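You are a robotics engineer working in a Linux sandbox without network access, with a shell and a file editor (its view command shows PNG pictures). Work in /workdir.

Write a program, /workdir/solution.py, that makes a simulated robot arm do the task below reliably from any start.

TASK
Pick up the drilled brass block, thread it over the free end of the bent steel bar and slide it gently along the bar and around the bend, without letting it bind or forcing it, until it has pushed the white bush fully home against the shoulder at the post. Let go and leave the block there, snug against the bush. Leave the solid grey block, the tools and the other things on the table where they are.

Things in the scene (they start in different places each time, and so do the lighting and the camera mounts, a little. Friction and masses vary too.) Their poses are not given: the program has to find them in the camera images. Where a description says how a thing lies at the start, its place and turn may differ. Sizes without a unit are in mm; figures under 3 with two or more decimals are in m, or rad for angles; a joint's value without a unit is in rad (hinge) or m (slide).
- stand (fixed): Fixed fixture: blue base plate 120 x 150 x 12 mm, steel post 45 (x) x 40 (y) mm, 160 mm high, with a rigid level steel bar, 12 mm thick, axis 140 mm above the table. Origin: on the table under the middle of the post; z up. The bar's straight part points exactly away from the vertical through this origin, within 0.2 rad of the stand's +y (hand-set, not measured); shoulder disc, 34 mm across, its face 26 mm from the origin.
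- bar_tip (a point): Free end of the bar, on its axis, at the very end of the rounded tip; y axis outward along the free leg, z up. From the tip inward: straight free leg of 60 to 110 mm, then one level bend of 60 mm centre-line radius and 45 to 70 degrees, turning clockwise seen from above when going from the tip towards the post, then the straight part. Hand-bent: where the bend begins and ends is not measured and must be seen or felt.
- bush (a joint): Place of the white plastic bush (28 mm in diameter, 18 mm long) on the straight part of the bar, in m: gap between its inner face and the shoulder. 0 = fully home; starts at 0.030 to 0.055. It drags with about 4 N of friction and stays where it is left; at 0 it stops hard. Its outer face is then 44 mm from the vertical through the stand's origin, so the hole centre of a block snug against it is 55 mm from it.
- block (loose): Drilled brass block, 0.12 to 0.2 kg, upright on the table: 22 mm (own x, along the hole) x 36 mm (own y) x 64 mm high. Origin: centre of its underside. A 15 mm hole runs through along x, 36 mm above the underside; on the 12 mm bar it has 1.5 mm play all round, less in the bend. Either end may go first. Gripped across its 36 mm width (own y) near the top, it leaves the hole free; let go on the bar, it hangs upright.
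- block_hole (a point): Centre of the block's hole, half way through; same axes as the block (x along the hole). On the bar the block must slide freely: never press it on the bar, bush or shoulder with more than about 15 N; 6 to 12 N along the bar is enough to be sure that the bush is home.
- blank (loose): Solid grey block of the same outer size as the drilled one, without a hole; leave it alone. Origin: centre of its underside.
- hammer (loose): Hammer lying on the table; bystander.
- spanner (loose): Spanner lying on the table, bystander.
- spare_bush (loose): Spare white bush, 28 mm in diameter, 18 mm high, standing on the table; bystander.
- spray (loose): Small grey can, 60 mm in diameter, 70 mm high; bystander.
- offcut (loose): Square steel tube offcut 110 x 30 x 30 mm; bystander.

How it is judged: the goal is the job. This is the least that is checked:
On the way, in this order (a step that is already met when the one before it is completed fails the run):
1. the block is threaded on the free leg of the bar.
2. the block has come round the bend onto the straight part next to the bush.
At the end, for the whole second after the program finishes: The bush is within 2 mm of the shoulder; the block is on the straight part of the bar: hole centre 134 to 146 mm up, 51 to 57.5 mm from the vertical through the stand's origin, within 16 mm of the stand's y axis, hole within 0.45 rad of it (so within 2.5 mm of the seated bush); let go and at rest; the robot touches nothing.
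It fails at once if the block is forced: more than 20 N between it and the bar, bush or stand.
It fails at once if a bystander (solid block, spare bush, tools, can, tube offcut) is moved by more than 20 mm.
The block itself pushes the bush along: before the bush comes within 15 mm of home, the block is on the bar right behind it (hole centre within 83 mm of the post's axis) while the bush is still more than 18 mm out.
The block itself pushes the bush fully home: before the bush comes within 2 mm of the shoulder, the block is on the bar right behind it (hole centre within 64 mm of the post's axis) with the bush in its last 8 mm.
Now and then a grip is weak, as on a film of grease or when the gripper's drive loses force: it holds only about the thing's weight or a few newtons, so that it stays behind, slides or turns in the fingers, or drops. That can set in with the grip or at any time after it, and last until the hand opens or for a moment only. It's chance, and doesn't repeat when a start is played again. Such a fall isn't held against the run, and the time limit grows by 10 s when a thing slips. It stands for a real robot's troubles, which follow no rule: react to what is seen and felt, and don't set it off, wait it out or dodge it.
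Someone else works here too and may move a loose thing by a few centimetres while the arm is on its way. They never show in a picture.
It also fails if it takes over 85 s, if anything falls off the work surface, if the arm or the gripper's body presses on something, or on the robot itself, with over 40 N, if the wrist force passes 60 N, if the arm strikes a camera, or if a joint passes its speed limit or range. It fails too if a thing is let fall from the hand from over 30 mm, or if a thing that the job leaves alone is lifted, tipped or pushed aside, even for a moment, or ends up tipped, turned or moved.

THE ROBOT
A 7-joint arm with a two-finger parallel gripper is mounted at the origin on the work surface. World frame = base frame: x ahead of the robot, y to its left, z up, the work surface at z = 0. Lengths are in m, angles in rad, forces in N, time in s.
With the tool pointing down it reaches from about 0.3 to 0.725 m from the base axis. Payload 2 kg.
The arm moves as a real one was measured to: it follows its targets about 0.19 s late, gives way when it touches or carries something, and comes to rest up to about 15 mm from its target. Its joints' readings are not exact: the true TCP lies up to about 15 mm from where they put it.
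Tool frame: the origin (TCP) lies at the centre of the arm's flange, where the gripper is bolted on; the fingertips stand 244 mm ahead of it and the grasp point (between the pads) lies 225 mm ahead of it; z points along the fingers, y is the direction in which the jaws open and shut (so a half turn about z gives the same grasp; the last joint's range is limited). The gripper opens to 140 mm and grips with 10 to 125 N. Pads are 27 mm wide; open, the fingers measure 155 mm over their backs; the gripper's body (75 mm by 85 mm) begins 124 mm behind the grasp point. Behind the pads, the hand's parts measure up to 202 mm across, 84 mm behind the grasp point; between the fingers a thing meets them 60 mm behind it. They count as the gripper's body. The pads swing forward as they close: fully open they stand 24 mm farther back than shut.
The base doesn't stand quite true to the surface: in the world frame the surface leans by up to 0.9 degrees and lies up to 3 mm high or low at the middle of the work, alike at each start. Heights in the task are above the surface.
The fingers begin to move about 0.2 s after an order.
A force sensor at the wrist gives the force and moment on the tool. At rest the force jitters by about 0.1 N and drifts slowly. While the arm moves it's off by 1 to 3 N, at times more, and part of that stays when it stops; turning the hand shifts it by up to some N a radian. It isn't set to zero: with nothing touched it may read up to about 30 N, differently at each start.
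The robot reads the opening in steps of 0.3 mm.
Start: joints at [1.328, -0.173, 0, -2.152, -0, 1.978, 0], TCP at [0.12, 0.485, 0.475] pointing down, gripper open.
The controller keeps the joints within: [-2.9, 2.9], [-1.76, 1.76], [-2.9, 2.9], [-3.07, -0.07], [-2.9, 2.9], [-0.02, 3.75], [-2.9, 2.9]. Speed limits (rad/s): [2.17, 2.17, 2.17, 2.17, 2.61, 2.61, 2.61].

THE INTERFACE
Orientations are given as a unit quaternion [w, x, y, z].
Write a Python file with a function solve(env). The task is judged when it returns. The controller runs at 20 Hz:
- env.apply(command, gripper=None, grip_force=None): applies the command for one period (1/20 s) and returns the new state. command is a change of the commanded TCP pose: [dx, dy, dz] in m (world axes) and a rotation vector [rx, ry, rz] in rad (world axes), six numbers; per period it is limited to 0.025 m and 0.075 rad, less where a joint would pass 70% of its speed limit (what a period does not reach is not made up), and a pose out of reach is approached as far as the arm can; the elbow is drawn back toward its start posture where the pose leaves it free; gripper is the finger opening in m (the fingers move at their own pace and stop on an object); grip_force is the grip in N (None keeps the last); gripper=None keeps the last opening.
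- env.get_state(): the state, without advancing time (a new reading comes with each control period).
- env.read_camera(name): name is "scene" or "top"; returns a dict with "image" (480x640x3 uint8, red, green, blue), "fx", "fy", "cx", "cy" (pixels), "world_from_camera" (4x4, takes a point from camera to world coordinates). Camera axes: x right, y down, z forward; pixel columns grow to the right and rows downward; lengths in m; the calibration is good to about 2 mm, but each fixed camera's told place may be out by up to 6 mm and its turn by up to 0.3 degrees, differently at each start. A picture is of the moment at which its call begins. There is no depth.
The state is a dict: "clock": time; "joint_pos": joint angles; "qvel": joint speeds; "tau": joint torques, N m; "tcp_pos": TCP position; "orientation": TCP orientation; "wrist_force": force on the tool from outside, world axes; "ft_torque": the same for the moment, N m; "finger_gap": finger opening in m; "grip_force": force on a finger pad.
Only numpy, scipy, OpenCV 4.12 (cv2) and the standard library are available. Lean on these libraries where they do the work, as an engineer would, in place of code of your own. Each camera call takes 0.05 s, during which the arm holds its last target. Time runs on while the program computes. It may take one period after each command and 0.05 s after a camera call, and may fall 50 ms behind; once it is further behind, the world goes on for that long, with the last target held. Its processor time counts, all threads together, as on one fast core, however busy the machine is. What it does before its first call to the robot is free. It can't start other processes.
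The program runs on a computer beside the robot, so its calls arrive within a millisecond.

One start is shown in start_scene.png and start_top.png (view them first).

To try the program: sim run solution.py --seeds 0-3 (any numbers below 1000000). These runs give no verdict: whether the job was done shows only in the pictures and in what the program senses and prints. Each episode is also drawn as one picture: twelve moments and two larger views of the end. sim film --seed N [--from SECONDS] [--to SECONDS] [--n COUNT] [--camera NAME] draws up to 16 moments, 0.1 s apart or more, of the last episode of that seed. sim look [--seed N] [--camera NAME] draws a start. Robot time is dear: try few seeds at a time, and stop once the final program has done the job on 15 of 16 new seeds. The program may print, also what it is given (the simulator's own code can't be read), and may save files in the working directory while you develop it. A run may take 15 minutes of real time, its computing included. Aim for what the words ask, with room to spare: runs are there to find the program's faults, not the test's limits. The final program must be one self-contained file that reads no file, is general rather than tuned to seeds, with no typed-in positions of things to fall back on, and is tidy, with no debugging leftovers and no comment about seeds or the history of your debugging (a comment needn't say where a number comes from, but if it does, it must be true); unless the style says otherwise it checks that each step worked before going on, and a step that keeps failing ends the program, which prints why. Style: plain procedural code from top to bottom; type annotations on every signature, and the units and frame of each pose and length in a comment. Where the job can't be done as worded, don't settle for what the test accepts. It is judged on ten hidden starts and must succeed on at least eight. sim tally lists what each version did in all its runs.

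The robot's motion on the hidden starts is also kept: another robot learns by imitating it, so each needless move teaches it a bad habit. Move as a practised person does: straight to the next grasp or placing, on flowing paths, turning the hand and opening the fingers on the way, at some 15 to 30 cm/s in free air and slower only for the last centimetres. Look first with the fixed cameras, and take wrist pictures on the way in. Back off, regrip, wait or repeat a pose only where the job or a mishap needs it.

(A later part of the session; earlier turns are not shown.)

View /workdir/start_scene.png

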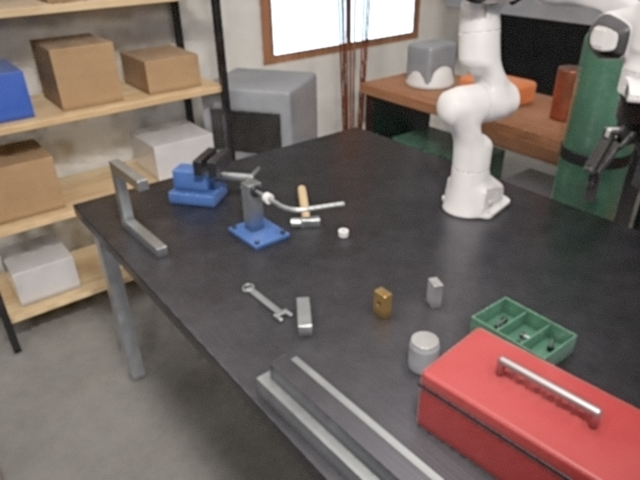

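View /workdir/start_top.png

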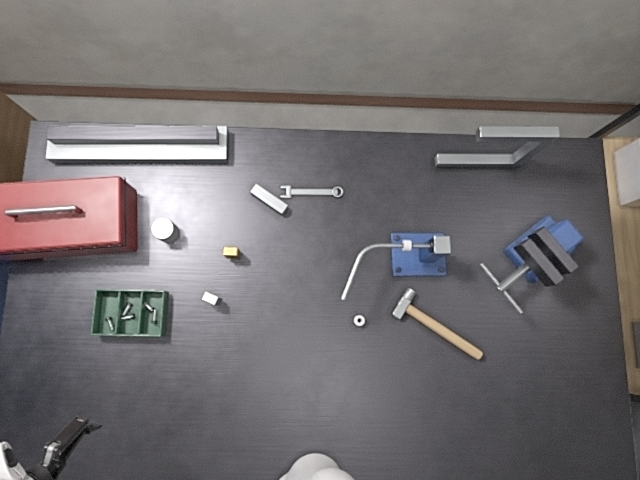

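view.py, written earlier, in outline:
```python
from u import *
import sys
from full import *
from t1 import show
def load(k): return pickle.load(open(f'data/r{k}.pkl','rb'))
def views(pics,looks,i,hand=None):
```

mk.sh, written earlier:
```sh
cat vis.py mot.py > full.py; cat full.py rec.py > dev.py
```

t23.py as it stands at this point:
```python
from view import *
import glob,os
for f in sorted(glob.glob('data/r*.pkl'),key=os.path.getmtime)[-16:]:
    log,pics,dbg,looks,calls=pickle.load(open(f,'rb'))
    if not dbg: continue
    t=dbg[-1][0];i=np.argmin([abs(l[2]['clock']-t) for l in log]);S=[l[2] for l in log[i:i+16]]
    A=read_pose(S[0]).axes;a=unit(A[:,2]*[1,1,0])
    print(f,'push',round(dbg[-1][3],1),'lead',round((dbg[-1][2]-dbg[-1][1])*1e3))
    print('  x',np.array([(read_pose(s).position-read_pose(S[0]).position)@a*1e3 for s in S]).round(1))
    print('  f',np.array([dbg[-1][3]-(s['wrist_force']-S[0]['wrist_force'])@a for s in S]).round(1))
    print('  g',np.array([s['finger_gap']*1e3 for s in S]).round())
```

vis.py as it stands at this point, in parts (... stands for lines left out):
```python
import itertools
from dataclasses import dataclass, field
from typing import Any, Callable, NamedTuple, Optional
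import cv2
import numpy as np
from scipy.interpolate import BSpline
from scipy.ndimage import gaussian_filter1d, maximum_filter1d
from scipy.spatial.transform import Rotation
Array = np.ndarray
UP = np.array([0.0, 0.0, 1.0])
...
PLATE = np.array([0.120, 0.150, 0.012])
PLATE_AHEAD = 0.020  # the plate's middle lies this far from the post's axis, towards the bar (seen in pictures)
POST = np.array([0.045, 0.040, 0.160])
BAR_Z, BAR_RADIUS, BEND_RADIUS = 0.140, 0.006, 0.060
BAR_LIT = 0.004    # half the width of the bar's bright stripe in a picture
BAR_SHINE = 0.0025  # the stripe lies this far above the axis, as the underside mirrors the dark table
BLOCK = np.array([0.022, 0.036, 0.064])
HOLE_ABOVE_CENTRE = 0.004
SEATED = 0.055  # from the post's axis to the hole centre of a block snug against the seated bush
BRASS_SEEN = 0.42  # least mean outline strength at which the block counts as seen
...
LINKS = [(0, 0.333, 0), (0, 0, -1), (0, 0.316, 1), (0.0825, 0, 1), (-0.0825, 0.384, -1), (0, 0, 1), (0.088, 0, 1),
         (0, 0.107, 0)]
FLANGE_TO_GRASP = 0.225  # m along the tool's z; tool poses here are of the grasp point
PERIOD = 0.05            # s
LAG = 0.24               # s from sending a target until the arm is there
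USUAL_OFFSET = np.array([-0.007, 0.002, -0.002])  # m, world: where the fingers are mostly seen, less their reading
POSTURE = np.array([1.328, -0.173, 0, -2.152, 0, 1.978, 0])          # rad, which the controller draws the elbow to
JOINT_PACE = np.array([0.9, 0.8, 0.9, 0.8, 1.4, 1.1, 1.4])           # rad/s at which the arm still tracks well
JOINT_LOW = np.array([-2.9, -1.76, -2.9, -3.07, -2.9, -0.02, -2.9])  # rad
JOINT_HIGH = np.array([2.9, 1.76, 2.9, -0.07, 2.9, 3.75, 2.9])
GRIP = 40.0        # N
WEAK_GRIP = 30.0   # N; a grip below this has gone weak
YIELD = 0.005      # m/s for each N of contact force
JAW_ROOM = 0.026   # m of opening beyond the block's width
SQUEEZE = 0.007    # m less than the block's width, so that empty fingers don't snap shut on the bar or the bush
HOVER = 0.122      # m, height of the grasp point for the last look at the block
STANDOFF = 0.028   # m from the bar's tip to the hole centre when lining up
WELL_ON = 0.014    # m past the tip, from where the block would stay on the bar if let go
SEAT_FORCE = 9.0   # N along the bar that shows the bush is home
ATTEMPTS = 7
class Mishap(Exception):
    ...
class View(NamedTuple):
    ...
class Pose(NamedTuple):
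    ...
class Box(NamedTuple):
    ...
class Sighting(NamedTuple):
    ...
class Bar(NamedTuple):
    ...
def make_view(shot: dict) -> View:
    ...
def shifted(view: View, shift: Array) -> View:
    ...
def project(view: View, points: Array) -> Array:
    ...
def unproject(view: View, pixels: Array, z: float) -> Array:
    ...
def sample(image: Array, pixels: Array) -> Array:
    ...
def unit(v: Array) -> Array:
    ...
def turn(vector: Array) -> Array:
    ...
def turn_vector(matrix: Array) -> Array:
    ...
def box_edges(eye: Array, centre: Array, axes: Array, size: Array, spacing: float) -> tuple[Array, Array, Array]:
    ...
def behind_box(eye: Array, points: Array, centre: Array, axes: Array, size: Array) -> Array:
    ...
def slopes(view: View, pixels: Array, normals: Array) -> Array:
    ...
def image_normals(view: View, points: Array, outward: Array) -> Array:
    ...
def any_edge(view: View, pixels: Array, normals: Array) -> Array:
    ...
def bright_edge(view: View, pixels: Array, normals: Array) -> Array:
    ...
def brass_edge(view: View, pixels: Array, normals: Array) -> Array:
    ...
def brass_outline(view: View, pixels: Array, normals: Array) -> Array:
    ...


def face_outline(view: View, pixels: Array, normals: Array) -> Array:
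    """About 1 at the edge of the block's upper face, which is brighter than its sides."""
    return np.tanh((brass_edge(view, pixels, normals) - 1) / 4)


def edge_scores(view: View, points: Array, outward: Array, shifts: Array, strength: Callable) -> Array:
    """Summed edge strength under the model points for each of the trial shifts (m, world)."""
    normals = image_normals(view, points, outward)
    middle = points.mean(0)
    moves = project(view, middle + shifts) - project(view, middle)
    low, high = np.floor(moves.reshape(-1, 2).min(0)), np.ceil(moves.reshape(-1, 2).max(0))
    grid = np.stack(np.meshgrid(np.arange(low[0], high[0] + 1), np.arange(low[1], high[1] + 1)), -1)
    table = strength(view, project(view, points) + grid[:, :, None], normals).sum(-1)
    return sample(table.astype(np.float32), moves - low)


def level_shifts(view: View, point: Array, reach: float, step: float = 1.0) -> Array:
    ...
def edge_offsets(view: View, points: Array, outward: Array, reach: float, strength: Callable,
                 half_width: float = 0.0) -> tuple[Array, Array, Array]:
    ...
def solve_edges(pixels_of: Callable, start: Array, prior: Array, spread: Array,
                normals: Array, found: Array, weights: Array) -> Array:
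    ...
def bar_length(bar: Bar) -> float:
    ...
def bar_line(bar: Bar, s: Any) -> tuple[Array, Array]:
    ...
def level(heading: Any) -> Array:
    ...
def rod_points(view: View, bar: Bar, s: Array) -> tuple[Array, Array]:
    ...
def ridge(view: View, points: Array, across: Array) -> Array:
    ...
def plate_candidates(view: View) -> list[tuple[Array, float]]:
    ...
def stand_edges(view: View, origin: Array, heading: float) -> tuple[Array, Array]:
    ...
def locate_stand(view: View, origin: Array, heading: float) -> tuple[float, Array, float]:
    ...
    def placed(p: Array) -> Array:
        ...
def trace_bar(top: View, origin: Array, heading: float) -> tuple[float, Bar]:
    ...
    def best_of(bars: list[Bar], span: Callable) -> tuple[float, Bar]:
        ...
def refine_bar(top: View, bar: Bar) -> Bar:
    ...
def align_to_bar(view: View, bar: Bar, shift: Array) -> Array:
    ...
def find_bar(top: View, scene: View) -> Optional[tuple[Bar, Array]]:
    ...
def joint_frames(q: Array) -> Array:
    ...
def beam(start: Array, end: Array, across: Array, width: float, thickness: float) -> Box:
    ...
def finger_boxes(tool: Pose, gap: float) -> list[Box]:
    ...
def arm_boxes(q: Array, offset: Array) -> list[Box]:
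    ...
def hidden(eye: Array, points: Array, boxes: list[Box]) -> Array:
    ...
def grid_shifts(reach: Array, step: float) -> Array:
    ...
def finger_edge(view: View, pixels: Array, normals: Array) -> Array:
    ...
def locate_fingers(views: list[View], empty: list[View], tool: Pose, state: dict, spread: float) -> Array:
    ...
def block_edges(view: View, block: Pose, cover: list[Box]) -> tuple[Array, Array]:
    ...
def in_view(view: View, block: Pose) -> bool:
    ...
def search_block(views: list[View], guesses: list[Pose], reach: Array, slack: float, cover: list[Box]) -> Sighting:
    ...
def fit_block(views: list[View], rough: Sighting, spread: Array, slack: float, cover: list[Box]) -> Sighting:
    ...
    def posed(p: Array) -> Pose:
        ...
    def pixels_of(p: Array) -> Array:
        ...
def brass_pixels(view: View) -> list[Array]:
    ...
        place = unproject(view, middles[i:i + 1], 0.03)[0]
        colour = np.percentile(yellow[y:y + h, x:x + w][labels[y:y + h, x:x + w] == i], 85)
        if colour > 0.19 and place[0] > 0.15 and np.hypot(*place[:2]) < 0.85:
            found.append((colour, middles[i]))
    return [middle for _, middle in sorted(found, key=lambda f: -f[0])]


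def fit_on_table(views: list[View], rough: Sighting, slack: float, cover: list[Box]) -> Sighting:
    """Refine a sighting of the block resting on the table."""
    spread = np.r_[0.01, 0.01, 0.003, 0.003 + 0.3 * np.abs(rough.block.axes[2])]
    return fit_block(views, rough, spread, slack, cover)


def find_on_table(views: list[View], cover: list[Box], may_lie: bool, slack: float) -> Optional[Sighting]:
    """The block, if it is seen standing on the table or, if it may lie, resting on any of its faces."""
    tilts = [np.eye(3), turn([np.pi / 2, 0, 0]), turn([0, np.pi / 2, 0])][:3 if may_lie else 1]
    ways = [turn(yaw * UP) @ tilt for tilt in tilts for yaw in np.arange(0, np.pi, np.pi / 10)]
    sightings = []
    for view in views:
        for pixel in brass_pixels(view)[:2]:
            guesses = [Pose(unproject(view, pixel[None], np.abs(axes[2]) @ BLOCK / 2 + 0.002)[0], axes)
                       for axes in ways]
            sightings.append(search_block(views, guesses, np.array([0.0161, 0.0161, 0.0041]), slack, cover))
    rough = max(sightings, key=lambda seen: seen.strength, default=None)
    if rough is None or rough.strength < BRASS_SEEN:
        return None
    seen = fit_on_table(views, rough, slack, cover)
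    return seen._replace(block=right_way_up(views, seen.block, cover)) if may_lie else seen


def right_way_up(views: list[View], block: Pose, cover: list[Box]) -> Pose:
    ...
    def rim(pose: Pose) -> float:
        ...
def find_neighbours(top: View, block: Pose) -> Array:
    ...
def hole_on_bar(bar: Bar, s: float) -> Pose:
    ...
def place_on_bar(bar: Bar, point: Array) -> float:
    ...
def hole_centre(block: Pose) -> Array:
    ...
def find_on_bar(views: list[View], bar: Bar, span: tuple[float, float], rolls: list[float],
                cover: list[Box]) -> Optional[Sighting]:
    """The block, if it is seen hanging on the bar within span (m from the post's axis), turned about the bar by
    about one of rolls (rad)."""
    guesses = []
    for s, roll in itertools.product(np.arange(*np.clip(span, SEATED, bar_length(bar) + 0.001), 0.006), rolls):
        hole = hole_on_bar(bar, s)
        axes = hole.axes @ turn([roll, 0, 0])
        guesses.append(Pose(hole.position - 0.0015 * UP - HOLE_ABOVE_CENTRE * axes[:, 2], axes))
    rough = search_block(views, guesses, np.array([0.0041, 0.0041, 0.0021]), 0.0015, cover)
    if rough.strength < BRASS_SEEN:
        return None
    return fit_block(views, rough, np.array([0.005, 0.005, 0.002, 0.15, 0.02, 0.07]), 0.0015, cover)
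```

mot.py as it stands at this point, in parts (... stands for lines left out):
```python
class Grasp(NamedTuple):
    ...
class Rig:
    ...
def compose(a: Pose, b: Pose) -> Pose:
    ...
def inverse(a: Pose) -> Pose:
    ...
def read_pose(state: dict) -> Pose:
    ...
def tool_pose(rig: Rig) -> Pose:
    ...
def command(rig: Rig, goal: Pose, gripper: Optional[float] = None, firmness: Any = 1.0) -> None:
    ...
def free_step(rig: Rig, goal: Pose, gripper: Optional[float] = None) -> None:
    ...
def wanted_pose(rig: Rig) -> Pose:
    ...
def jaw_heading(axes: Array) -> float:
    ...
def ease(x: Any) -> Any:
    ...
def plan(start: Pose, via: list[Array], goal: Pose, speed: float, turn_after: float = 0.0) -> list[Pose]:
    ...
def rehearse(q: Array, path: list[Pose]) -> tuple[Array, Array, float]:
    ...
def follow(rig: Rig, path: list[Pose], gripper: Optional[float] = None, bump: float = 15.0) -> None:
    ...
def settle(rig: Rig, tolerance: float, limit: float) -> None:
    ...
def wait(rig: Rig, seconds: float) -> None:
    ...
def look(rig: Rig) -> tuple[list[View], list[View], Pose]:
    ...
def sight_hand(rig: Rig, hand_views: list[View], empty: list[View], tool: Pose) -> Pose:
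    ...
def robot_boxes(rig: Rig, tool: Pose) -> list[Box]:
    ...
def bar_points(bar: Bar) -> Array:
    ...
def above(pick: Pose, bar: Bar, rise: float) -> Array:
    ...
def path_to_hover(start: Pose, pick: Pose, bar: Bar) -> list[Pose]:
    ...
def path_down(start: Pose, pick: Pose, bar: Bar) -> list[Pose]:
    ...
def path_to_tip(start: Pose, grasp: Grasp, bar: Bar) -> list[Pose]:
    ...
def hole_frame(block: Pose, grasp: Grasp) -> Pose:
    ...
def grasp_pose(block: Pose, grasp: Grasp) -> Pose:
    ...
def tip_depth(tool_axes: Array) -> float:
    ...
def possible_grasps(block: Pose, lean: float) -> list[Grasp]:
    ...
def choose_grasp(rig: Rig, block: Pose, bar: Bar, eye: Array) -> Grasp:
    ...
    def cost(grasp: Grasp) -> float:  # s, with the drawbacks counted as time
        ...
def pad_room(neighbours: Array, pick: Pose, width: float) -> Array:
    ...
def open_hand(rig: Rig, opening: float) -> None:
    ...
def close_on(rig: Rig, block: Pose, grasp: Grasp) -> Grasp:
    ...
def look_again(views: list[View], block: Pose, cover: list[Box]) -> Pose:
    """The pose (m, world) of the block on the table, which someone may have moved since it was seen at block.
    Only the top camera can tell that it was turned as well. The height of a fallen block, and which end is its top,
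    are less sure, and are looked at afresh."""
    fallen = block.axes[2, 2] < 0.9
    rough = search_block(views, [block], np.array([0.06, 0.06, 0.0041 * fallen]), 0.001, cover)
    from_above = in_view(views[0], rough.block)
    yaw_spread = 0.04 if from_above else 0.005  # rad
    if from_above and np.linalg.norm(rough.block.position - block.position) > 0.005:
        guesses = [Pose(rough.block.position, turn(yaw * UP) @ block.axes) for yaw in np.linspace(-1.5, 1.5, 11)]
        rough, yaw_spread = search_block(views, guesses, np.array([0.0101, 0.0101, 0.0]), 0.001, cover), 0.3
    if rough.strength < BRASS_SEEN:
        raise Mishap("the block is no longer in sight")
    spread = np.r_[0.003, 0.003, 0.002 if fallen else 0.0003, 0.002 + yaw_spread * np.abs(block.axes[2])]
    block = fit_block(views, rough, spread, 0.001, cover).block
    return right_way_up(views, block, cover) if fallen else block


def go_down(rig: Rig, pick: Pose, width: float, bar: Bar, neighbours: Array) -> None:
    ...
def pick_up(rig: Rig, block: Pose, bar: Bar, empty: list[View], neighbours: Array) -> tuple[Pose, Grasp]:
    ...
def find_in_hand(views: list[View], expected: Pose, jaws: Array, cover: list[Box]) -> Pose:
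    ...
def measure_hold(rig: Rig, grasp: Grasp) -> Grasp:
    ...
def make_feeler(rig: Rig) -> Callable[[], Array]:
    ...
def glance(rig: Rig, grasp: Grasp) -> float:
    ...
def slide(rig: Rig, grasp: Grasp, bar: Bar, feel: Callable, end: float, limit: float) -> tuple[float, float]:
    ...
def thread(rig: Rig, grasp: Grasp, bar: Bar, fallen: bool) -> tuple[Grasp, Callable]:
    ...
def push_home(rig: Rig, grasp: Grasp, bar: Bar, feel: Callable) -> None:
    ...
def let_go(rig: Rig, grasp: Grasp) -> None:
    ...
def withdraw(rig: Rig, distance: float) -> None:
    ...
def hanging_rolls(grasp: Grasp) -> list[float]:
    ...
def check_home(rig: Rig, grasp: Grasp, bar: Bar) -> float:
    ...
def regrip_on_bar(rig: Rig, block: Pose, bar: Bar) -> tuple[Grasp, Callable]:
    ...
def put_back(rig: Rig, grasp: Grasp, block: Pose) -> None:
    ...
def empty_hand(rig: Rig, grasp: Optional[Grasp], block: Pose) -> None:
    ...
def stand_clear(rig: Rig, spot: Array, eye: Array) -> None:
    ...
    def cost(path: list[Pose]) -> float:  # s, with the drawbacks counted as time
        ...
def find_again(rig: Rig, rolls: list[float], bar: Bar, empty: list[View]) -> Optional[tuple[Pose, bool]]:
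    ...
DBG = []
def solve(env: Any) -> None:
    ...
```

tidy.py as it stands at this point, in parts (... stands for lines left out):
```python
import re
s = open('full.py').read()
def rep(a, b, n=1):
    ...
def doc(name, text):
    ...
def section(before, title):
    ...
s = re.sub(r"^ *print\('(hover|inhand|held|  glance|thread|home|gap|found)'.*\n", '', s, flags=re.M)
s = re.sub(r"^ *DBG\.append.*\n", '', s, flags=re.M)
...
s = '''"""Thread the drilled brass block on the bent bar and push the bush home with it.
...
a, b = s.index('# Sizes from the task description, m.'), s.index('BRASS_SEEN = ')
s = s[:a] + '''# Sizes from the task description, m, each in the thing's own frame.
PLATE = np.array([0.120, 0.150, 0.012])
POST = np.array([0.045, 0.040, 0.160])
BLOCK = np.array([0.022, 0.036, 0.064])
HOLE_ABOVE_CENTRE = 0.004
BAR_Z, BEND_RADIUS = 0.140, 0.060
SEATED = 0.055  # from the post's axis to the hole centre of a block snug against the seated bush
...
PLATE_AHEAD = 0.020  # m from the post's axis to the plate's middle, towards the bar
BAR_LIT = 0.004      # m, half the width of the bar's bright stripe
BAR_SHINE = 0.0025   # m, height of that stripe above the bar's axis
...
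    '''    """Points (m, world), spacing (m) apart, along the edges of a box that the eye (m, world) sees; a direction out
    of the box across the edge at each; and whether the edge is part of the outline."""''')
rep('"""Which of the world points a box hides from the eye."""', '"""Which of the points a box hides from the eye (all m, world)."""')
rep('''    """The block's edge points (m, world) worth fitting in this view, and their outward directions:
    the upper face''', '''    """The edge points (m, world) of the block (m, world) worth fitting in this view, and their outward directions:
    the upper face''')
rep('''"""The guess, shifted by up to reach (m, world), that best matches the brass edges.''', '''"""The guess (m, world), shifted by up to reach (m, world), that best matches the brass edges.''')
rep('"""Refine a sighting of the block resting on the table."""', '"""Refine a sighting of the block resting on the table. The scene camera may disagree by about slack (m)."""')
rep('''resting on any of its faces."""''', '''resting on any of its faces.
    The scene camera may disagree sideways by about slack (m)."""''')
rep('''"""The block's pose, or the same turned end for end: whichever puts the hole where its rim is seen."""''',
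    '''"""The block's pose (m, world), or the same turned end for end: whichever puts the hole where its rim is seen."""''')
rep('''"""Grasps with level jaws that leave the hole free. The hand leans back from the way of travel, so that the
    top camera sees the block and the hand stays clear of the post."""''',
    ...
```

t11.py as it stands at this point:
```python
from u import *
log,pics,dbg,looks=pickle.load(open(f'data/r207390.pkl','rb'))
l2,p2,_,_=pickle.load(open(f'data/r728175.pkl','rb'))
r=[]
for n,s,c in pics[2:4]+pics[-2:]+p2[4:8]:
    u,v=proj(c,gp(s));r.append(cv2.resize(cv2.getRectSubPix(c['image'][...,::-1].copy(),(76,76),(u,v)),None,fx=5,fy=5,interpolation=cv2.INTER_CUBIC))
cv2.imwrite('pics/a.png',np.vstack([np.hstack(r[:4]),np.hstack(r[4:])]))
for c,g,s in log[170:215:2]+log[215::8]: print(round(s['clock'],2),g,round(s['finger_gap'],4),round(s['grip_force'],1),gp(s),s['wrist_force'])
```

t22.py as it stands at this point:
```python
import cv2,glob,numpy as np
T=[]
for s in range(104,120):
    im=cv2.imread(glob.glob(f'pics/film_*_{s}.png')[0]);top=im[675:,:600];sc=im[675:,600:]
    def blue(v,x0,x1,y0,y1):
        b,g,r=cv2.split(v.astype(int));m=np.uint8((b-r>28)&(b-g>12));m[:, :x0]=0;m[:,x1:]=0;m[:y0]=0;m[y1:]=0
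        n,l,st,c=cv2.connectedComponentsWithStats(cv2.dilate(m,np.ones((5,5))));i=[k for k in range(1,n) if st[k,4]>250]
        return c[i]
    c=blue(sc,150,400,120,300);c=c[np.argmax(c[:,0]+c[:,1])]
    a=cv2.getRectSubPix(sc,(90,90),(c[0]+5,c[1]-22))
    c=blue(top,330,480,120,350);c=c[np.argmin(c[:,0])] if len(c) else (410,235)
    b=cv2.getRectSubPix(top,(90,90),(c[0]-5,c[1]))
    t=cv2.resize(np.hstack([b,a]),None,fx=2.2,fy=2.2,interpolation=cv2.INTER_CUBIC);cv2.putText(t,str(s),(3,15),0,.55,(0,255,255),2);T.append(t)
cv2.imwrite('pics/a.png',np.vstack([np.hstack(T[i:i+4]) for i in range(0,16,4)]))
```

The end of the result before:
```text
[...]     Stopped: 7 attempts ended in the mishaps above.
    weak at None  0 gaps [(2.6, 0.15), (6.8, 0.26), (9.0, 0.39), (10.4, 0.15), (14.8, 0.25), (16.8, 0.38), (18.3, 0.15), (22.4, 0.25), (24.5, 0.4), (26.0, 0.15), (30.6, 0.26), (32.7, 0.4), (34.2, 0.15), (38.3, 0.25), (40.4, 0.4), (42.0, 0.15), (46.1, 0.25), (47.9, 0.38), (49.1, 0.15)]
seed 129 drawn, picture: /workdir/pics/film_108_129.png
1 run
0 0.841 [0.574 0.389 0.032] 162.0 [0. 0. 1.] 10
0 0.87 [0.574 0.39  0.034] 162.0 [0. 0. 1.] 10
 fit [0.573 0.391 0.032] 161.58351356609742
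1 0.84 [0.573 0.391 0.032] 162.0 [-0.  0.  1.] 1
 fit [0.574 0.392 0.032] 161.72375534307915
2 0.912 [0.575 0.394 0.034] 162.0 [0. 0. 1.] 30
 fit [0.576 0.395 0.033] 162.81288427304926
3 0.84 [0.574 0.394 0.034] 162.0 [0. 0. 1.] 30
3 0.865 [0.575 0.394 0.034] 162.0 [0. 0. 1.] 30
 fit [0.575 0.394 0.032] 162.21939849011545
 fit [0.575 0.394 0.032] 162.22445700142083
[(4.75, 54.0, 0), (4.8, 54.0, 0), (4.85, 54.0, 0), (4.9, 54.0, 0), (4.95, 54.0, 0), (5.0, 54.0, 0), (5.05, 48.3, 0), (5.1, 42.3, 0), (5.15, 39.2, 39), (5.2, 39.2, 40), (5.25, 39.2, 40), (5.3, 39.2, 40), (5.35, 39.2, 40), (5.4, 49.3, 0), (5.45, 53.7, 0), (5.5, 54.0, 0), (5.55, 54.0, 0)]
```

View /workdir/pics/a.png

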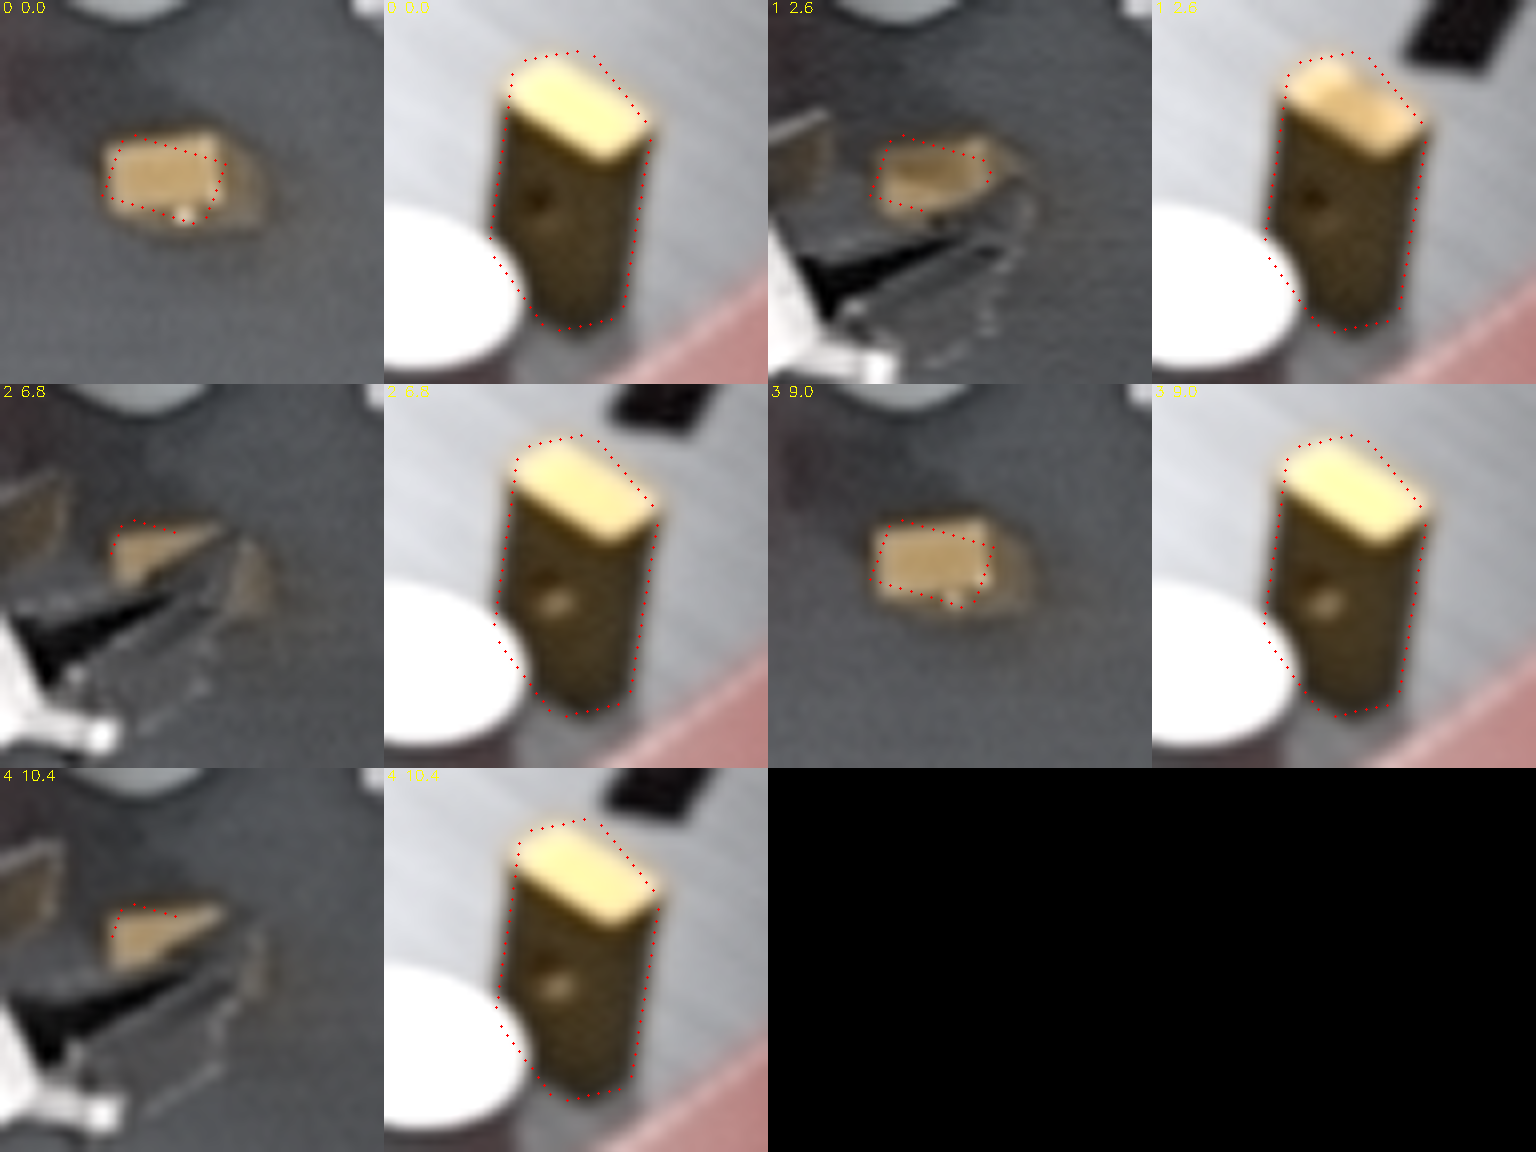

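```bash
cd /workdir && cat > t29.py <<'EOF'
from view import *
import glob,time
def mk(k,c):
    def f(view,pixels,normals):
        a=slopes(view,pixels,normals)[...,0];b=slopes(view,pixels,normals[...,::-1]*[1,-1])[...,0]
        return (a*a-k*b*b)/(a*a+k*b*b+c*c)
    return f
def scores(views,block,cover,f,yaws,mode):
    out=np.zeros((len(views),len(yaws)))
    for i,view in enumerate(views):
        sh=level_shifts(view,block.position,2.0,.5)
        for j,y in enumerate(yaws):
            axes=turn(y*UP)@block.axes
            if mode=='face':
                size=BLOCK.copy();k=np.abs(axes[2]).argmax();c=block.position+UP*size[k]/2;size[k]=1e-5
                p,o,_=box_edges(view.eye,c,axes,size,.004)
            else: p,o,_=box_edges(view.eye,block.position,axes,BLOCK,.004)
            out[i,j]=edge_scores(view,p,o,sh,f).max()/len(p)
    return out
D=[];seen=set()
for f in sorted(glob.glob('data/r*.pkl')):
    try:
        log,pics,dbg,looks,calls=pickle.load(open(f,'rb'))
        c=[c for c in calls if c[0]=='fit_block'][0];b=Pose(*c[3][1])
    except Exception as e: continue
    key=tuple((b.position[:2]*200).round())
    if key in seen: continue
    seen.add(key)
    V=[make_view(pics[0][2]),make_view(pics[1][2])];sh=find_bar(*V)[1];V[1]=shifted(V[1],sh-c[3][2]);D.append((f,V,b))
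yaws=np.radians(np.arange(-90,90,6))
for k,c in ((3,8),(6,8),(6,15),(12,12)):
  for mode in ('face',):
    R=[]
    for f,V,b in D:
        s=scores(V,b,[],mk(k,c),yaws,mode)
        r=[]
        for t in (s[0],s[1],s[0]+.5*s[1]):
            i=t.argmax();far=np.abs((yaws-yaws[i]+np.pi/2)%np.pi-np.pi/2)>.25
            r+=[np.degrees(yaws[i]),t[i]-t[far].max()]
        R.append(r)
    R=np.array(R);print(k,c,mode)
    for j,n in enumerate(('top','scene','both')): print(' ',n,R[:,2*j].round().astype(int).tolist(),'margin min/med',R[:,2*j+1].min().round(2),np.median(R[:,2*j+1]).round(2))
print([d[0][5:] for d in D])
EOF
python3 t29.py
```

```text
3 8 face
  top [0, -6, 0, 0, -12, 0, 0, -6, 0, 30, 0, 0, 0, 0, 0, 6, -12, 0, 0, 0, -6, 0, 0, 0, 6, 0, 0, -6, 0, -6, 0, -6] margin min/med 0.35 0.53
  scene [0, -6, 0, 0, -12, 6, 0, -6, 0, 24, 0, -6, 0, 0, -6, 6, -6, 0, 0, -6, -6, -6, 0, 0, 6, 0, 0, -6, 0, -6, 0, -6] margin min/med 0.13 0.34
  both [0, -6, 0, 0, -12, 0, 0, -6, 0, 30, 0, 0, 0, 0, 0, 6, -6, 0, 0, 0, -6, 0, 0, 0, 6, 0, 0, -6, 0, -6, 0, -6] margin min/med 0.48 0.72
6 8 face
  top [0, -6, 0, 0, -12, 0, 0, -6, 0, 30, 0, 0, 0, 0, 0, 6, -6, 0, 0, 0, -6, 0, -6, 0, 6, 0, 0, -6, 0, -6, 0, -6] margin min/med 0.43 0.6
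  scene [0, -6, 0, 0, -12, 6, 0, -6, 0, 24, 0, -6, 0, 0, -6, 6, -6, 0, 0, -6, -6, -6, 0, 0, 6, 0, 0, -6, 0, -6, 0, -6] margin min/med 0.13 0.4
  both [0, -6, 0, 0, -12, 0, 0, -6, 0, 30, 0, 0, 0, 0, 0, 6, -6, 0, 0, 0, -6, 0, -6, 0, 6, 0, 0, -6, 0, -6, 0, -6] margin min/med 0.54 0.81
6 15 face
  top [0, -6, 0, 0, -12, 0, 0, -6, 0, 30, 0, 0, 0, 0, 0, 6, -6, 0, 0, 0, -6, 0, -6, 0, 6, 0, 0, -6, 0, -6, 0, -6] margin min/med 0.41 0.58
  scene [0, -6, 0, 0, -6, 6, 0, -6, 0, 24, 0, -6, 0, 0, -6, 6, -6, 0, 0, -6, -6, -6, 0, 0, 0, 0, 0, -6, 0, -6, 0, -6] margin min/med 0.12 0.34
  both [0, -6, 0, 0, -12, 0, 0, -6, 0, 24, 0, 0, 0, 0, 0, 6, -6, 0, 0, 0, -6, 0, 0, 0, 6, 0, 0, -6, 0, -6, 0, -6] margin min/med 0.56 0.75
12 12 face
  top [0, -6, 0, 0, -12, 0, 0, -6, 0, 30, 0, 0, 0, 0, 0, 6, -6, 0, 0, 0, -6, 0, -6, 0, 6, 0, 0, -6, 0, -6, 0, -6] margin min/med 0.39 0.62
  scene [0, -6, 0, 0, -6, 6, 0, -6, 0, 24, 0, -6, 0, 0, -6, 6, -6, 0, 0, -6, -6, -6, 0, 0, 6, 0, 0, -6, 0, -6, 0, -6] margin min/med 0.06 0.38
  both [0, -6, 0, 0, -12, 0, 0, -6, 0, 24, 0, 0, 0, 0, 0, 6, -6, 0, 0, 0, -6, 0, -6, 0, 6, 0, 0, -6, 0, -6, 0, -6] margin min/med 0.54 0.8
['r1025223.pkl', 'r1092021.pkl', 'r119018.pkl', 'r1452100.pkl', 'r1555666.pkl', 'r1645317.pkl', 'r1828549.pkl', 'r1897811.pkl', 'r207390.pkl', 'r21834.pkl', 'r2531747.pkl', 'r269605.pkl', 'r29338.pkl', 'r317713.pkl', 'r318706.pkl', 'r353926.pkl', 'r391059.pkl', 'r470587.pkl', 'r54465.pkl', 'r575027.pkl', 'r593001.pkl', 'r601313.pkl', 'r647790.pkl', 'r659980.pkl', 'r661337.pkl', 'r726815.pkl', 'r728307.pkl', 'r778724.pkl', 'r790673.pkl', 'r802009.pkl', 'r900821.pkl', 'r902439.pkl']
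```

```bash
cd /workdir && python3 - <<'EOF'
def edit(f, pairs):
    s=open(f).read()
    for a,b in pairs:
        assert s.count(a)==1,(a,s.count(a))
        s=s.replace(a,b)
    open(f,'w').write(s)
s=open('vis.py').read()
a=s.index('def fit_on_table(');b=s.index('def find_on_table(')
open('vis.py','w').write(s[:a]+'''def match_yaw(views: list[View], block: Pose, cover: list[Box]) -> Pose:
    """The resting block (m, world), turned about the vertical to match the way its upper face's edges run.
    Colour is too blurred to tell that, so this goes by brightness."""
    centre = block.position + np.abs(block.axes[2]) @ BLOCK / 2 * UP
    face = np.where(np.abs(block.axes[2]) > 0.7, 1e-5, BLOCK)
    yaws = np.arange(-15, 15) * np.pi / 30
    scores = np.zeros(len(yaws))
    for view, weight in zip(views, (1.0, 0.5)):
        shifts = level_shifts(view, centre, 3.0, 0.5)
        for i, yaw in enumerate(yaws):
            points, outward, _ = box_edges(view.eye, centre, turn(yaw * UP) @ block.axes, face, 0.004)
            seen = ~hidden(view.eye, points, cover)
            if seen.any():
                scores[i] += weight * edge_scores(view, points[seen], outward[seen], shifts, true_edge).max() / len(seen)
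    yaw = np.angle(np.exp((scores - scores.max()) / 0.1) @ np.exp(2j * yaws)) / 2
    return Pose(block.position, turn(yaw * UP) @ block.axes)


'''.replace("""                scores[i] += weight * edge_scores(view, points[seen], outward[seen], shifts, true_edge).max() / len(seen)
""","""                matches = edge_scores(view, points[seen], outward[seen], shifts, aligned_edge)
                scores[i] += weight * matches.max() / len(points)
""")+s[b:])
edit('vis.py',[('def edge_scores(','''def aligned_edge(view: View, pixels: Array, normals: Array) -> Array:
    """About 1 at a brightness edge that is square to the normals, and down to -1 at one that runs another way."""
    across, along = (slopes(view, pixels, way)[..., 0] ** 2 for way in (normals, normals[..., ::-1] * [1, -1]))
    return (across - 6 * along) / (across + 6 * along + 150)


def edge_scores('''),
("    seen = fit_on_table(views, rough, slack, cover)\n","""    rough = rough._replace(block=match_yaw(views, rough.block, cover))
    seen = fit_block(views, rough, np.array([0.01, 0.01, 0.003, 0.003, 0.003, 0.003]), slack, cover)
""")])
s=open('mot.py').read()
a=s.index('    from_above = in_view(');b=s.index('    return right_way_up(views, block, cover) if fallen')
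open('mot.py','w').write(s[:a]+'''    if rough.strength < BRASS_SEEN:
        raise Mishap("the block is no longer in sight")
    if np.linalg.norm(rough.block.position - block.position) > 0.005 and in_view(views[0], rough.block):
        rough = rough._replace(block=match_yaw(views, rough.block, cover))
    spread = np.array([0.003, 0.003, 0.002 if fallen else 0.0003, 0.002, 0.002, 0.002])
    block = fit_block(views, rough, spread, 0.001, cover).block
'''+s[b:])
EOF
python3 - <<'EOF'
s=open('/workdir/tidy.py').read()
a=s.index("rep('\"\"\"Refine a sighting of the block resting");b=s.index("\n",a)
open('/workdir/tidy.py','w').write(s[:a]+s[b+1:])
EOF
sh mk.sh; python3 tidy.py; cat > t30.py <<'EOF'
from view import *
import glob,time
T=[]
for f in sorted(glob.glob('data/r*.pkl')):
    try:
        log,pics,dbg,looks,calls=pickle.load(open(f,'rb'))
        pics=[p for i in range(len(pics)-1) if pics[i+1][0]=='scene' for p in pics[i:i+2]]
        c=[c for c in calls if c[0]=='fit_block' and c[3][1][0][2]<.06];c[0]
    except Exception as e: continue
    V=[make_view(pics[0][2]),make_view(pics[1][2])];V[1]=shifted(V[1],find_bar(*V)[1])
    t=time.process_time();s=find_on_table(V,arm_boxes(pics[0][1]['joint_pos'],np.zeros(3)),False,.003);t=time.process_time()-t
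    b=s.block;old=Pose(*c[0][3][1])
    T.append(show(pics[0][2],V[0],block_edges(V[0],b,[])[0],b.position,26,26,6))
    d=lambda a,b: round((np.degrees(turn_vector(a.axes@b.axes.T))[2]+90)%180-90,1)
    out=[]
    for x in c[1:4]:
        W,C,_,_=views(pics,looks,x[1],False);p=Pose(*x[3][1]);cover=[Box(*q) for q in x[2][-1]]
        if in_view(W[0],p):
            m=match_yaw(W,p,cover);out.append(d(m,b) if p.axes[2,2]>.9 else ('lying',d(m,p)))
            if p.axes[2,2]<.9: T.append(show(C[0],W[0],block_edges(W[0],m,cover)[0],m.position,26,26,6)[:156,:156])
    print(f[5:],round(t,2),'vs old',d(b,old),((b.position-old.position)*1e3).round(1),'later',out)
T+=[T[0]*0]*(-len(T)%10)
cv2.imwrite('pics/a.png',np.vstack([np.hstack(T[i:i+10]) for i in range(0,len(T),10)]))
EOF
python3 t30.py | sed 's/np.float64//g'
```

View /workdir/pics/a.png

```text
r1025223.pkl 0.12 vs old -0.8 [-0.1 -0.  -0. ] later []
r1092021.pkl 0.12 vs old -5.0 [ 0.2 -0.3 -0. ] later [(-1.5)]
r119018.pkl 0.11 vs old 1.1 [ 0.6 -0.5 -0.1] later [(0.2), (0.1), (-0.3)]
r1452100.pkl 0.11 vs old -0.2 [-0.1 -0.1 -0.1] later [(0.4)]
r1555666.pkl 0.12 vs old -8.5 [-0.1 -0.8 -0.2] later [(-0.5)]
r1645317.pkl 0.12 vs old 2.6 [0.2 0.1 0.1] later [(-0.8)]
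r1828549.pkl 0.12 vs old -0.1 [-0.   0.1  0. ] later [(0.1)]
r1897811.pkl 0.12 vs old -5.5 [ 0.1 -0.4 -0. ] later []
r207390.pkl 0.12 vs old -1.7 [-0.2  0.   0. ] later [(5.0), (2.1)]
r21834.pkl 0.12 vs old 25.4 [ 2.8  0.3 -0.8] later [(0.4), (-0.9)]
r2531747.pkl 0.12 vs old 1.3 [-0.1 -0.1  0.1] later [(-1.7)]
r269605.pkl 0.12 vs old -2.0 [ 0.   0.  -0.1] later []
r29338.pkl 0.12 vs old 1.4 [-0.   0.  -0.1] later [(-1.9)]
r317713.pkl 0.12 vs old 1.3 [ 0.  -0.1 -0.1] later [(-0.4)]
r318706.pkl 0.12 vs old -0.9 [ 0.5 -0.   0.9] later [(-0.1)]
r353926.pkl 0.12 vs old 8.3 [0.6 0.2 0.5] later [(1.2)]
r391059.pkl 0.12 vs old -7.6 [-1.1 -0.1 -0.5] later [(-0.4)]
r470587.pkl 0.11 vs old 1.9 [ 0.2 -0.2  0.1] later [(-2.0)]
r54465.pkl 0.12 vs old -0.5 [-0.5 -2.  -1.1] later [(-1.3), (3.7)]
r575027.pkl 0.12 vs old -2.7 [0.1 0.  0. ] later [(0.8)]
r593001.pkl 0.13 vs old -6.0 [-0.2 -0.1  0.1] later []
r601313.pkl 0.12 vs old -3.1 [ 1.6 -0.5  0.2] later [(1.5), ('lying', (-0.6))]
r647790.pkl 0.12 vs old -2.2 [-0.1 -0.1 -0. ] later []
r659980.pkl 0.12 vs old 0.4 [-0.1 -0.1 -0. ] later []
r661337.pkl 0.11 vs old 4.2 [ 0.1 -0.1  0.3] later []
r726815.pkl 0.11 vs old 1.6 [-0.1  0.1 -0. ] later [(0.5)]
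r728307.pkl 0.11 vs old 0.9 [-0.1 -0.1 -0.1] later [(-0.3)]
r778724.pkl 0.12 vs old -4.4 [-0.2 -0.1  0.1] later [(-1.7)]
r790673.pkl 0.11 vs old -1.1 [-0.  -0.1  0.1] later [(2.3), ('lying', (0.3)), ('lying', (0.1))]
r802009.pkl 0.12 vs old -4.4 [-0.   0.1 -0. ] later [(-0.7), ('lying', (-0.5))]
r900821.pkl 0.11 vs old -0.5 [ 0. -0.  0.] later []
r902439.pkl 0.11 vs old -4.2 [0.2 0.1 0.2] later [(0.0)]
```

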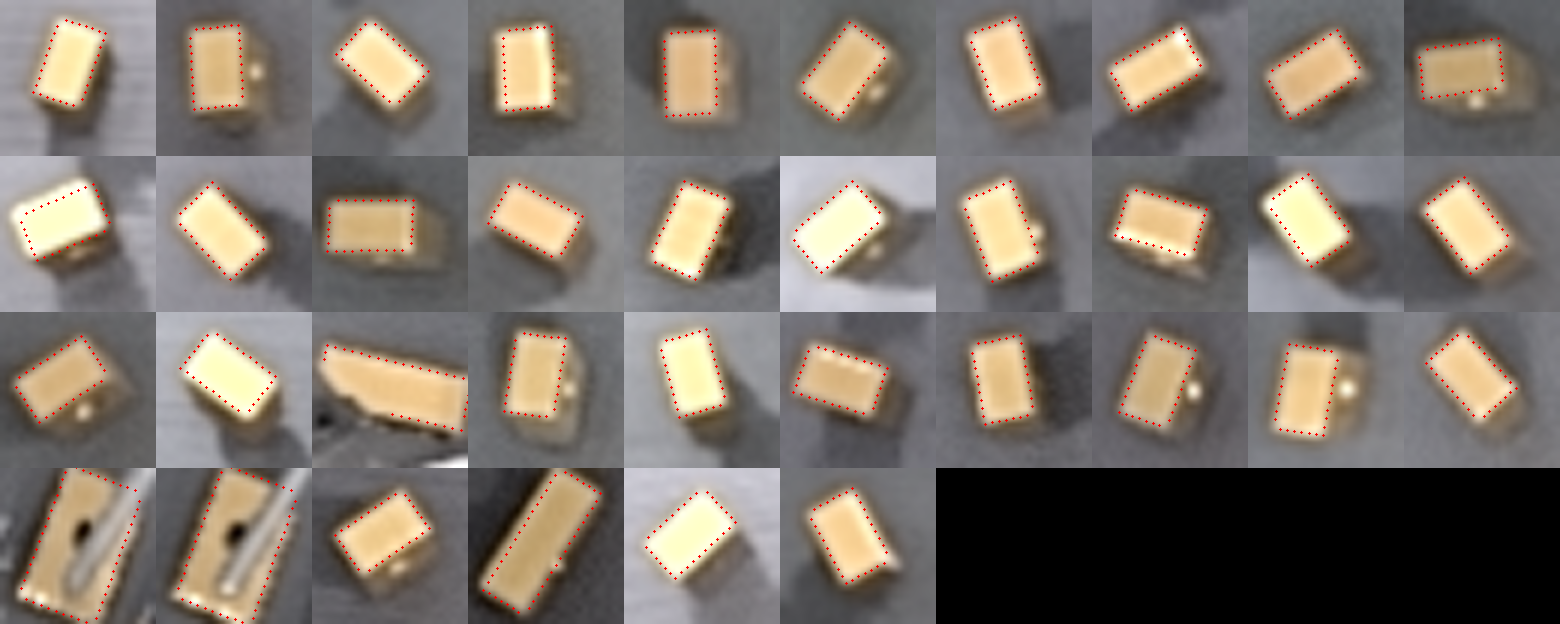

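```bash
cd /workdir && awk 'length>120{print FILENAME": "FNR}' solution.py; sim run dev.py --seeds 129 | grep -v -e glance -e drawn; sim run solution.py --seeds 136-143 | grep -v drawn; sim tally | tail -1
```

```text
seed 129: ran (19.35 s, 0.25 s of it while the program computed)
  peaks (forces smoothed over 0.04 s; joint_speed as a share of its limit): {'wrist_N': 8.96, 'joint_speed': 0.32}
  printed:
    key 21834
    [ 0.576 -0.127  1.731  0.151  0.941  0.106] [0.576 0.391 0.031] [-7.006  5.572 -2.   ]
    hover [-9.252  2.774 -6.529] [0.576 0.391 0.031] [ 0.256 -0.09  -0.042]
    inhand 0.771043930053711 0.6090461747646332
    held [ 2.    -4.501  3.881] [ 0.057  0.345 -0.051]
    thread 9.4 -15.794573417478864 -0.1470064878793633
    home 16.65 53.400000000000006 8.598189937141408
    gap -0.5999999999999963 0.8434102488499061 0.13847283132195853
    Done: the bush stopped hard, and the block is seen -0.6 mm from its home.
    weak at None  0 gaps [(2.7, 0.15), (7.2, 0.15), (11.1, 0.1), (11.7, 0.1), (12.2, 0.1), (12.6, 0.1), (13.0, 0.1), (13.4, 0.1), (13.8, 0.1), (14.4, 0.1), (15.0, 0.1)]
1 run
seed 136: ran (18.92 s, 0.37 s of it while the program computed)
  peaks (forces smoothed over 0.04 s; joint_speed as a share of its limit): {'wrist_N': 9.26, 'joint_speed': 0.39}; upsets: ['block was moved 29 mm at 2.3 s']
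  printed:
    Done: the bush stopped hard, and the block is seen -0.4 mm from its home.
seed 137: ran (17.28 s, 0.38 s of it while the program computed)
  peaks (forces smoothed over 0.04 s; joint_speed as a share of its limit): {'wrist_N': 8.83, 'joint_speed': 0.48}; upsets: ['block was moved 26 mm at 1.3 s']
  printed:
    Done: the bush stopped hard, and the block is seen +0.0 mm from its home.
seed 138: ran (17.69 s, 0.29 s of it while the program computed)
  peaks (forces smoothed over 0.04 s; joint_speed as a share of its limit): {'wrist_N': 8.6, 'joint_speed': 0.43}
  printed:
    Done: the bush stopped hard, and the block is seen +0.0 mm from its home.
seed 139: ran (20.14 s, 0.29 s of it while the program computed)
  peaks (forces smoothed over 0.04 s; joint_speed as a share of its limit): {'wrist_N': 8.64, 'joint_speed': 0.51}
  printed:
    Done: the bush stopped hard, and the block is seen +2.4 mm from its home.
seed 140: ran (19.06 s, 0.41 s of it while the program computed)
  peaks (forces smoothed over 0.04 s; joint_speed as a share of its limit): {'wrist_N': 7.94, 'joint_speed': 0.37}; upsets: ['block was moved 17 mm at 2.0 s']
  printed:
    Done: the bush stopped hard, and the block is seen +0.0 mm from its home.
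seed 141: ran (19.16 s, 0.36 s of it while the program computed)
  peaks (forces smoothed over 0.04 s; joint_speed as a share of its limit): {'wrist_N': 7.85, 'joint_speed': 0.49}; upsets: ['block was moved 33 mm at 2.0 s']
  printed:
    Done: the bush stopped hard, and the block is seen +1.6 mm from its home.
seed 142: ran (19.01 s, 0.31 s of it while the program computed)
  peaks (forces smoothed over 0.04 s; joint_speed as a share of its limit): {'wrist_N': 8.95, 'joint_speed': 0.37}
  printed:
    Done: the bush stopped hard, and the block is seen +0.0 mm from its home.
seed 143: ran (19.1 s, 0.3 s of it while the program computed)
  peaks (forces smoothed over 0.04 s; joint_speed as a share of its limit): {'wrist_N': 8.12, 'joint_speed': 0.47}
  printed:
    Done: the bush stopped hard, and the block is seen -0.6 mm from its home.
8 run
version 24, solution.py as it stands: 8 runs, on seeds 136-143; peak wrist force 9 N, highest fall 1 mm, largest shift of a thing to be left alone 0 mm
```

```bash
cd /workdir && sim run solution.py --seeds 144-151 | grep -v drawn; sim tally | tail -10; sed -i 's/range(104,120)/range(136,152)/' t22.py; python3 t22.py
```

View /workdir/pics/a.png

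```text
seed 144: ran (19.85 s, 0.4 s of it while the program computed)
  peaks (forces smoothed over 0.04 s; joint_speed as a share of its limit): {'wrist_N': 8.06, 'joint_speed': 0.54}; upsets: ['block was moved 30 mm at 1.7 s']
  printed:
    Done: the bush stopped hard, and the block is seen +0.2 mm from its home.
seed 145: ran (19.97 s, 0.33 s of it while the program computed)
  peaks (forces smoothed over 0.04 s; joint_speed as a share of its limit): {'wrist_N': 7.67, 'joint_speed': 0.52}
  printed:
    Done: the bush stopped hard, and the block is seen -1.0 mm from its home.
seed 146: ran (17.47 s, 0.33 s of it while the program computed)
  peaks (forces smoothed over 0.04 s; joint_speed as a share of its limit): {'wrist_N': 9.19, 'joint_speed': 0.51}
  printed:
    Done: the bush stopped hard, and the block is seen +0.2 mm from its home.
seed 147: ran (18.77 s, 0.42 s of it while the program computed)
  peaks (forces smoothed over 0.04 s; joint_speed as a share of its limit): {'wrist_N': 9.79, 'joint_speed': 0.51}; upsets: ['block was moved 27 mm at 1.8 s']
  printed:
    Done: the bush stopped hard, and the block is seen +1.0 mm from its home.
seed 148: ran (18.56 s, 0.31 s of it while the program computed)
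  peaks (forces smoothed over 0.04 s; joint_speed as a share of its limit): {'wrist_N': 7.95, 'joint_speed': 0.49}
  printed:
    Done: the bush stopped hard, and the block is seen +0.6 mm from its home.
seed 149: ran (18.02 s, 0.38 s of it while the program computed)
  peaks (forces smoothed over 0.04 s; joint_speed as a share of its limit): {'wrist_N': 9.82, 'joint_speed': 0.54}; upsets: ['block was moved 23 mm at 1.7 s']
  printed:
    Done: the bush stopped hard, and the block is seen +0.4 mm from its home.
seed 150: ran (18.05 s, 0.3 s of it while the program computed)
  peaks (forces smoothed over 0.04 s; joint_speed as a share of its limit): {'wrist_N': 8.69, 'joint_speed': 0.45}
  printed:
    Done: the bush stopped hard, and the block is seen -1.0 mm from its home.
seed 151: ran (18.03 s, 0.28 s of it while the program computed)
  peaks (forces smoothed over 0.04 s; joint_speed as a share of its limit): {'wrist_N': 9.06, 'joint_speed': 0.52}
  printed:
    Done: the bush stopped hard, and the block is seen +1.2 mm from its home.
8 run
version 15, solution.py: 16 runs, on seeds 104-119; peak wrist force 9 N, highest fall 0 mm, largest shift of a thing to be left alone 0 mm
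version 16, dev.py: 4 runs, on seeds 119,123,126-127; peak wrist force 9 N, highest fall 61 mm, largest shift of a thing to be left alone 0 mm
version 17, solution.py: 8 runs, on seeds 120-127; peak wrist force 10 N, highest fall 52 mm, largest shift of a thing to be left alone 2 mm
version 18, dev.py: 1 runs, on seeds 123; peak wrist force 9 N, highest fall 0 mm, largest shift of a thing to be left alone 0 mm
version 19, dev2.py: 2 runs, on seeds 123; peak wrist force 9 N, highest fall 66 mm, largest shift of a thing to be left alone 0 mm
version 20, dev2.py: 1 runs, on seeds 123; peak wrist force 9 N, highest fall 0 mm, largest shift of a thing to be left alone 0 mm
version 21, solution.py: 8 runs, on seeds 128-135; peak wrist force 9 N, highest fall 0 mm, largest shift of a thing to be left alone 0 mm
version 22, dev.py: 1 runs, on seeds 129; peak wrist force 3 N, highest fall 0 mm, largest shift of a thing to be left alone 0 mm
version 23, dev.py: 1 runs, on seeds 129; peak wrist force 9 N, highest fall 0 mm, largest shift of a thing to be left alone 0 mm
version 24, solution.py as it stands: 16 runs, on seeds 136-151; peak wrist force 10 N, highest fall 1 mm, largest shift of a thing to be left alone 0 mm
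```

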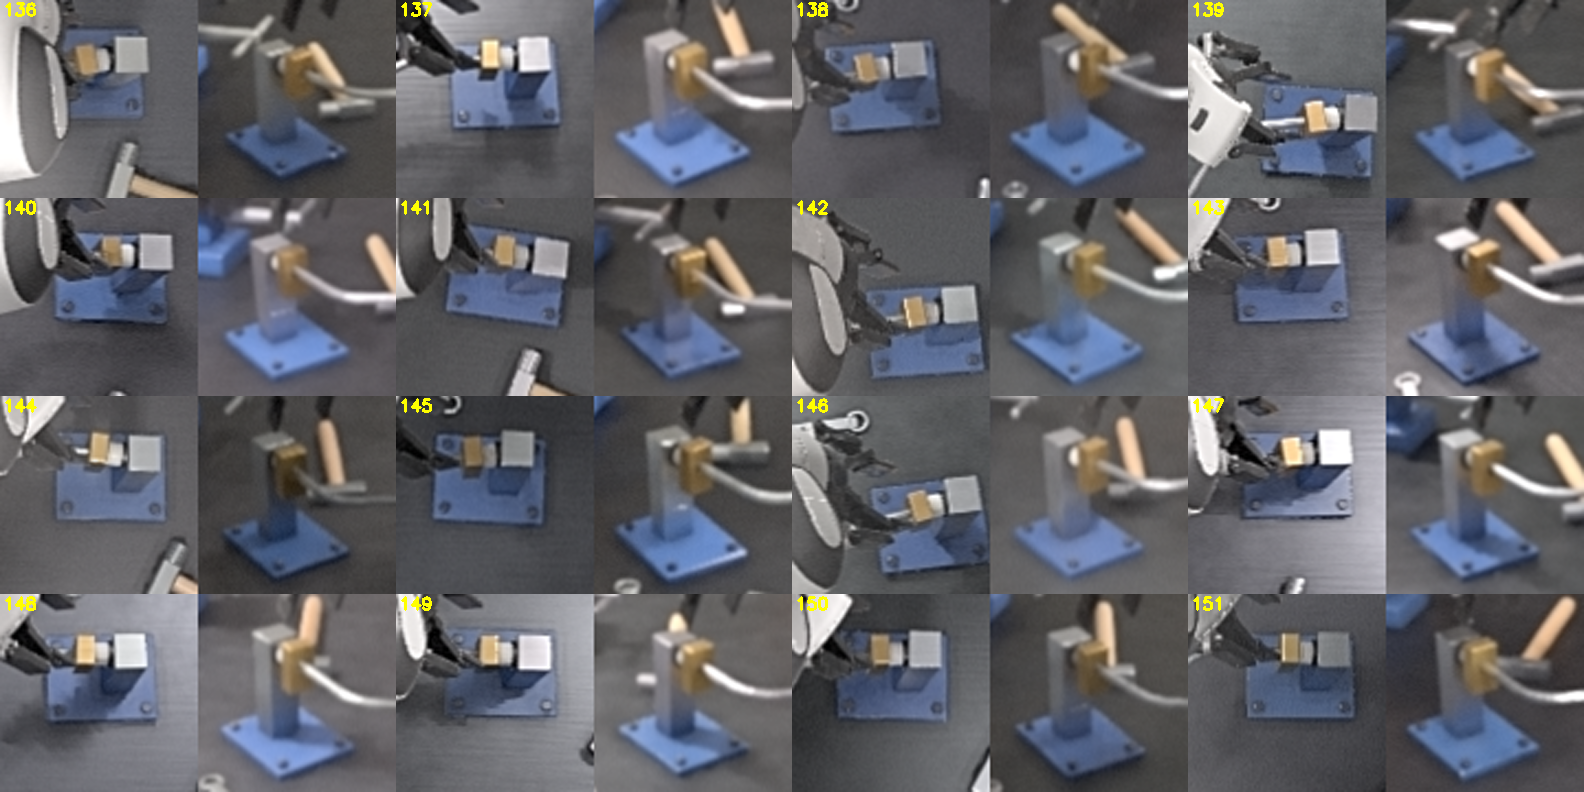

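```bash
cd /workdir && python3 - <<'EOF'
import ast,re
s=open('solution.py').read(); t=ast.parse(s)
for n in ast.walk(t):
    if isinstance(n,ast.FunctionDef):
        if n.returns is None or any(a.annotation is None for a in n.args.args): print('unannotated',n.name)
        used={m.id for m in ast.walk(n) if isinstance(m,ast.Name) and isinstance(m.ctx,ast.Load)}
        for a in n.args.args:
            if a.arg not in used: print('unused arg',n.name,a.arg)
for n in t.body:
    for x in ([n.name] if hasattr(n,'name') else []):
        if len(re.findall(r'\b'+x+r'\b',s))<2: print('unused',x)
EOF
grep -nE "print\(|DBG|seed|open\(|pickle" solution.py; wc -l solution.py; sim tally | tail -1
```

```text
1337:        print("Stopped: the stand and its bar are not in sight.")
1343:        print("Stopped: the brass block is not in sight.")
1356:                    print("Stopped: the block is nowhere to be seen.")
1373:            print(f"Done: the bush stopped hard, and the block is seen {gap * 1000:+.1f} mm from its home.")
1376:            print(f"At {rig.state['clock']:.1f} s {mishap}.")
1377:    print(f"Stopped: {ATTEMPTS} attempts ended in the mishaps above.")
1377 solution.py
version 24, solution.py as it stands: 16 runs, on seeds 136-151; peak wrist force 10 N, highest fall 1 mm, largest shift of a thing to be left alone 0 mm
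```

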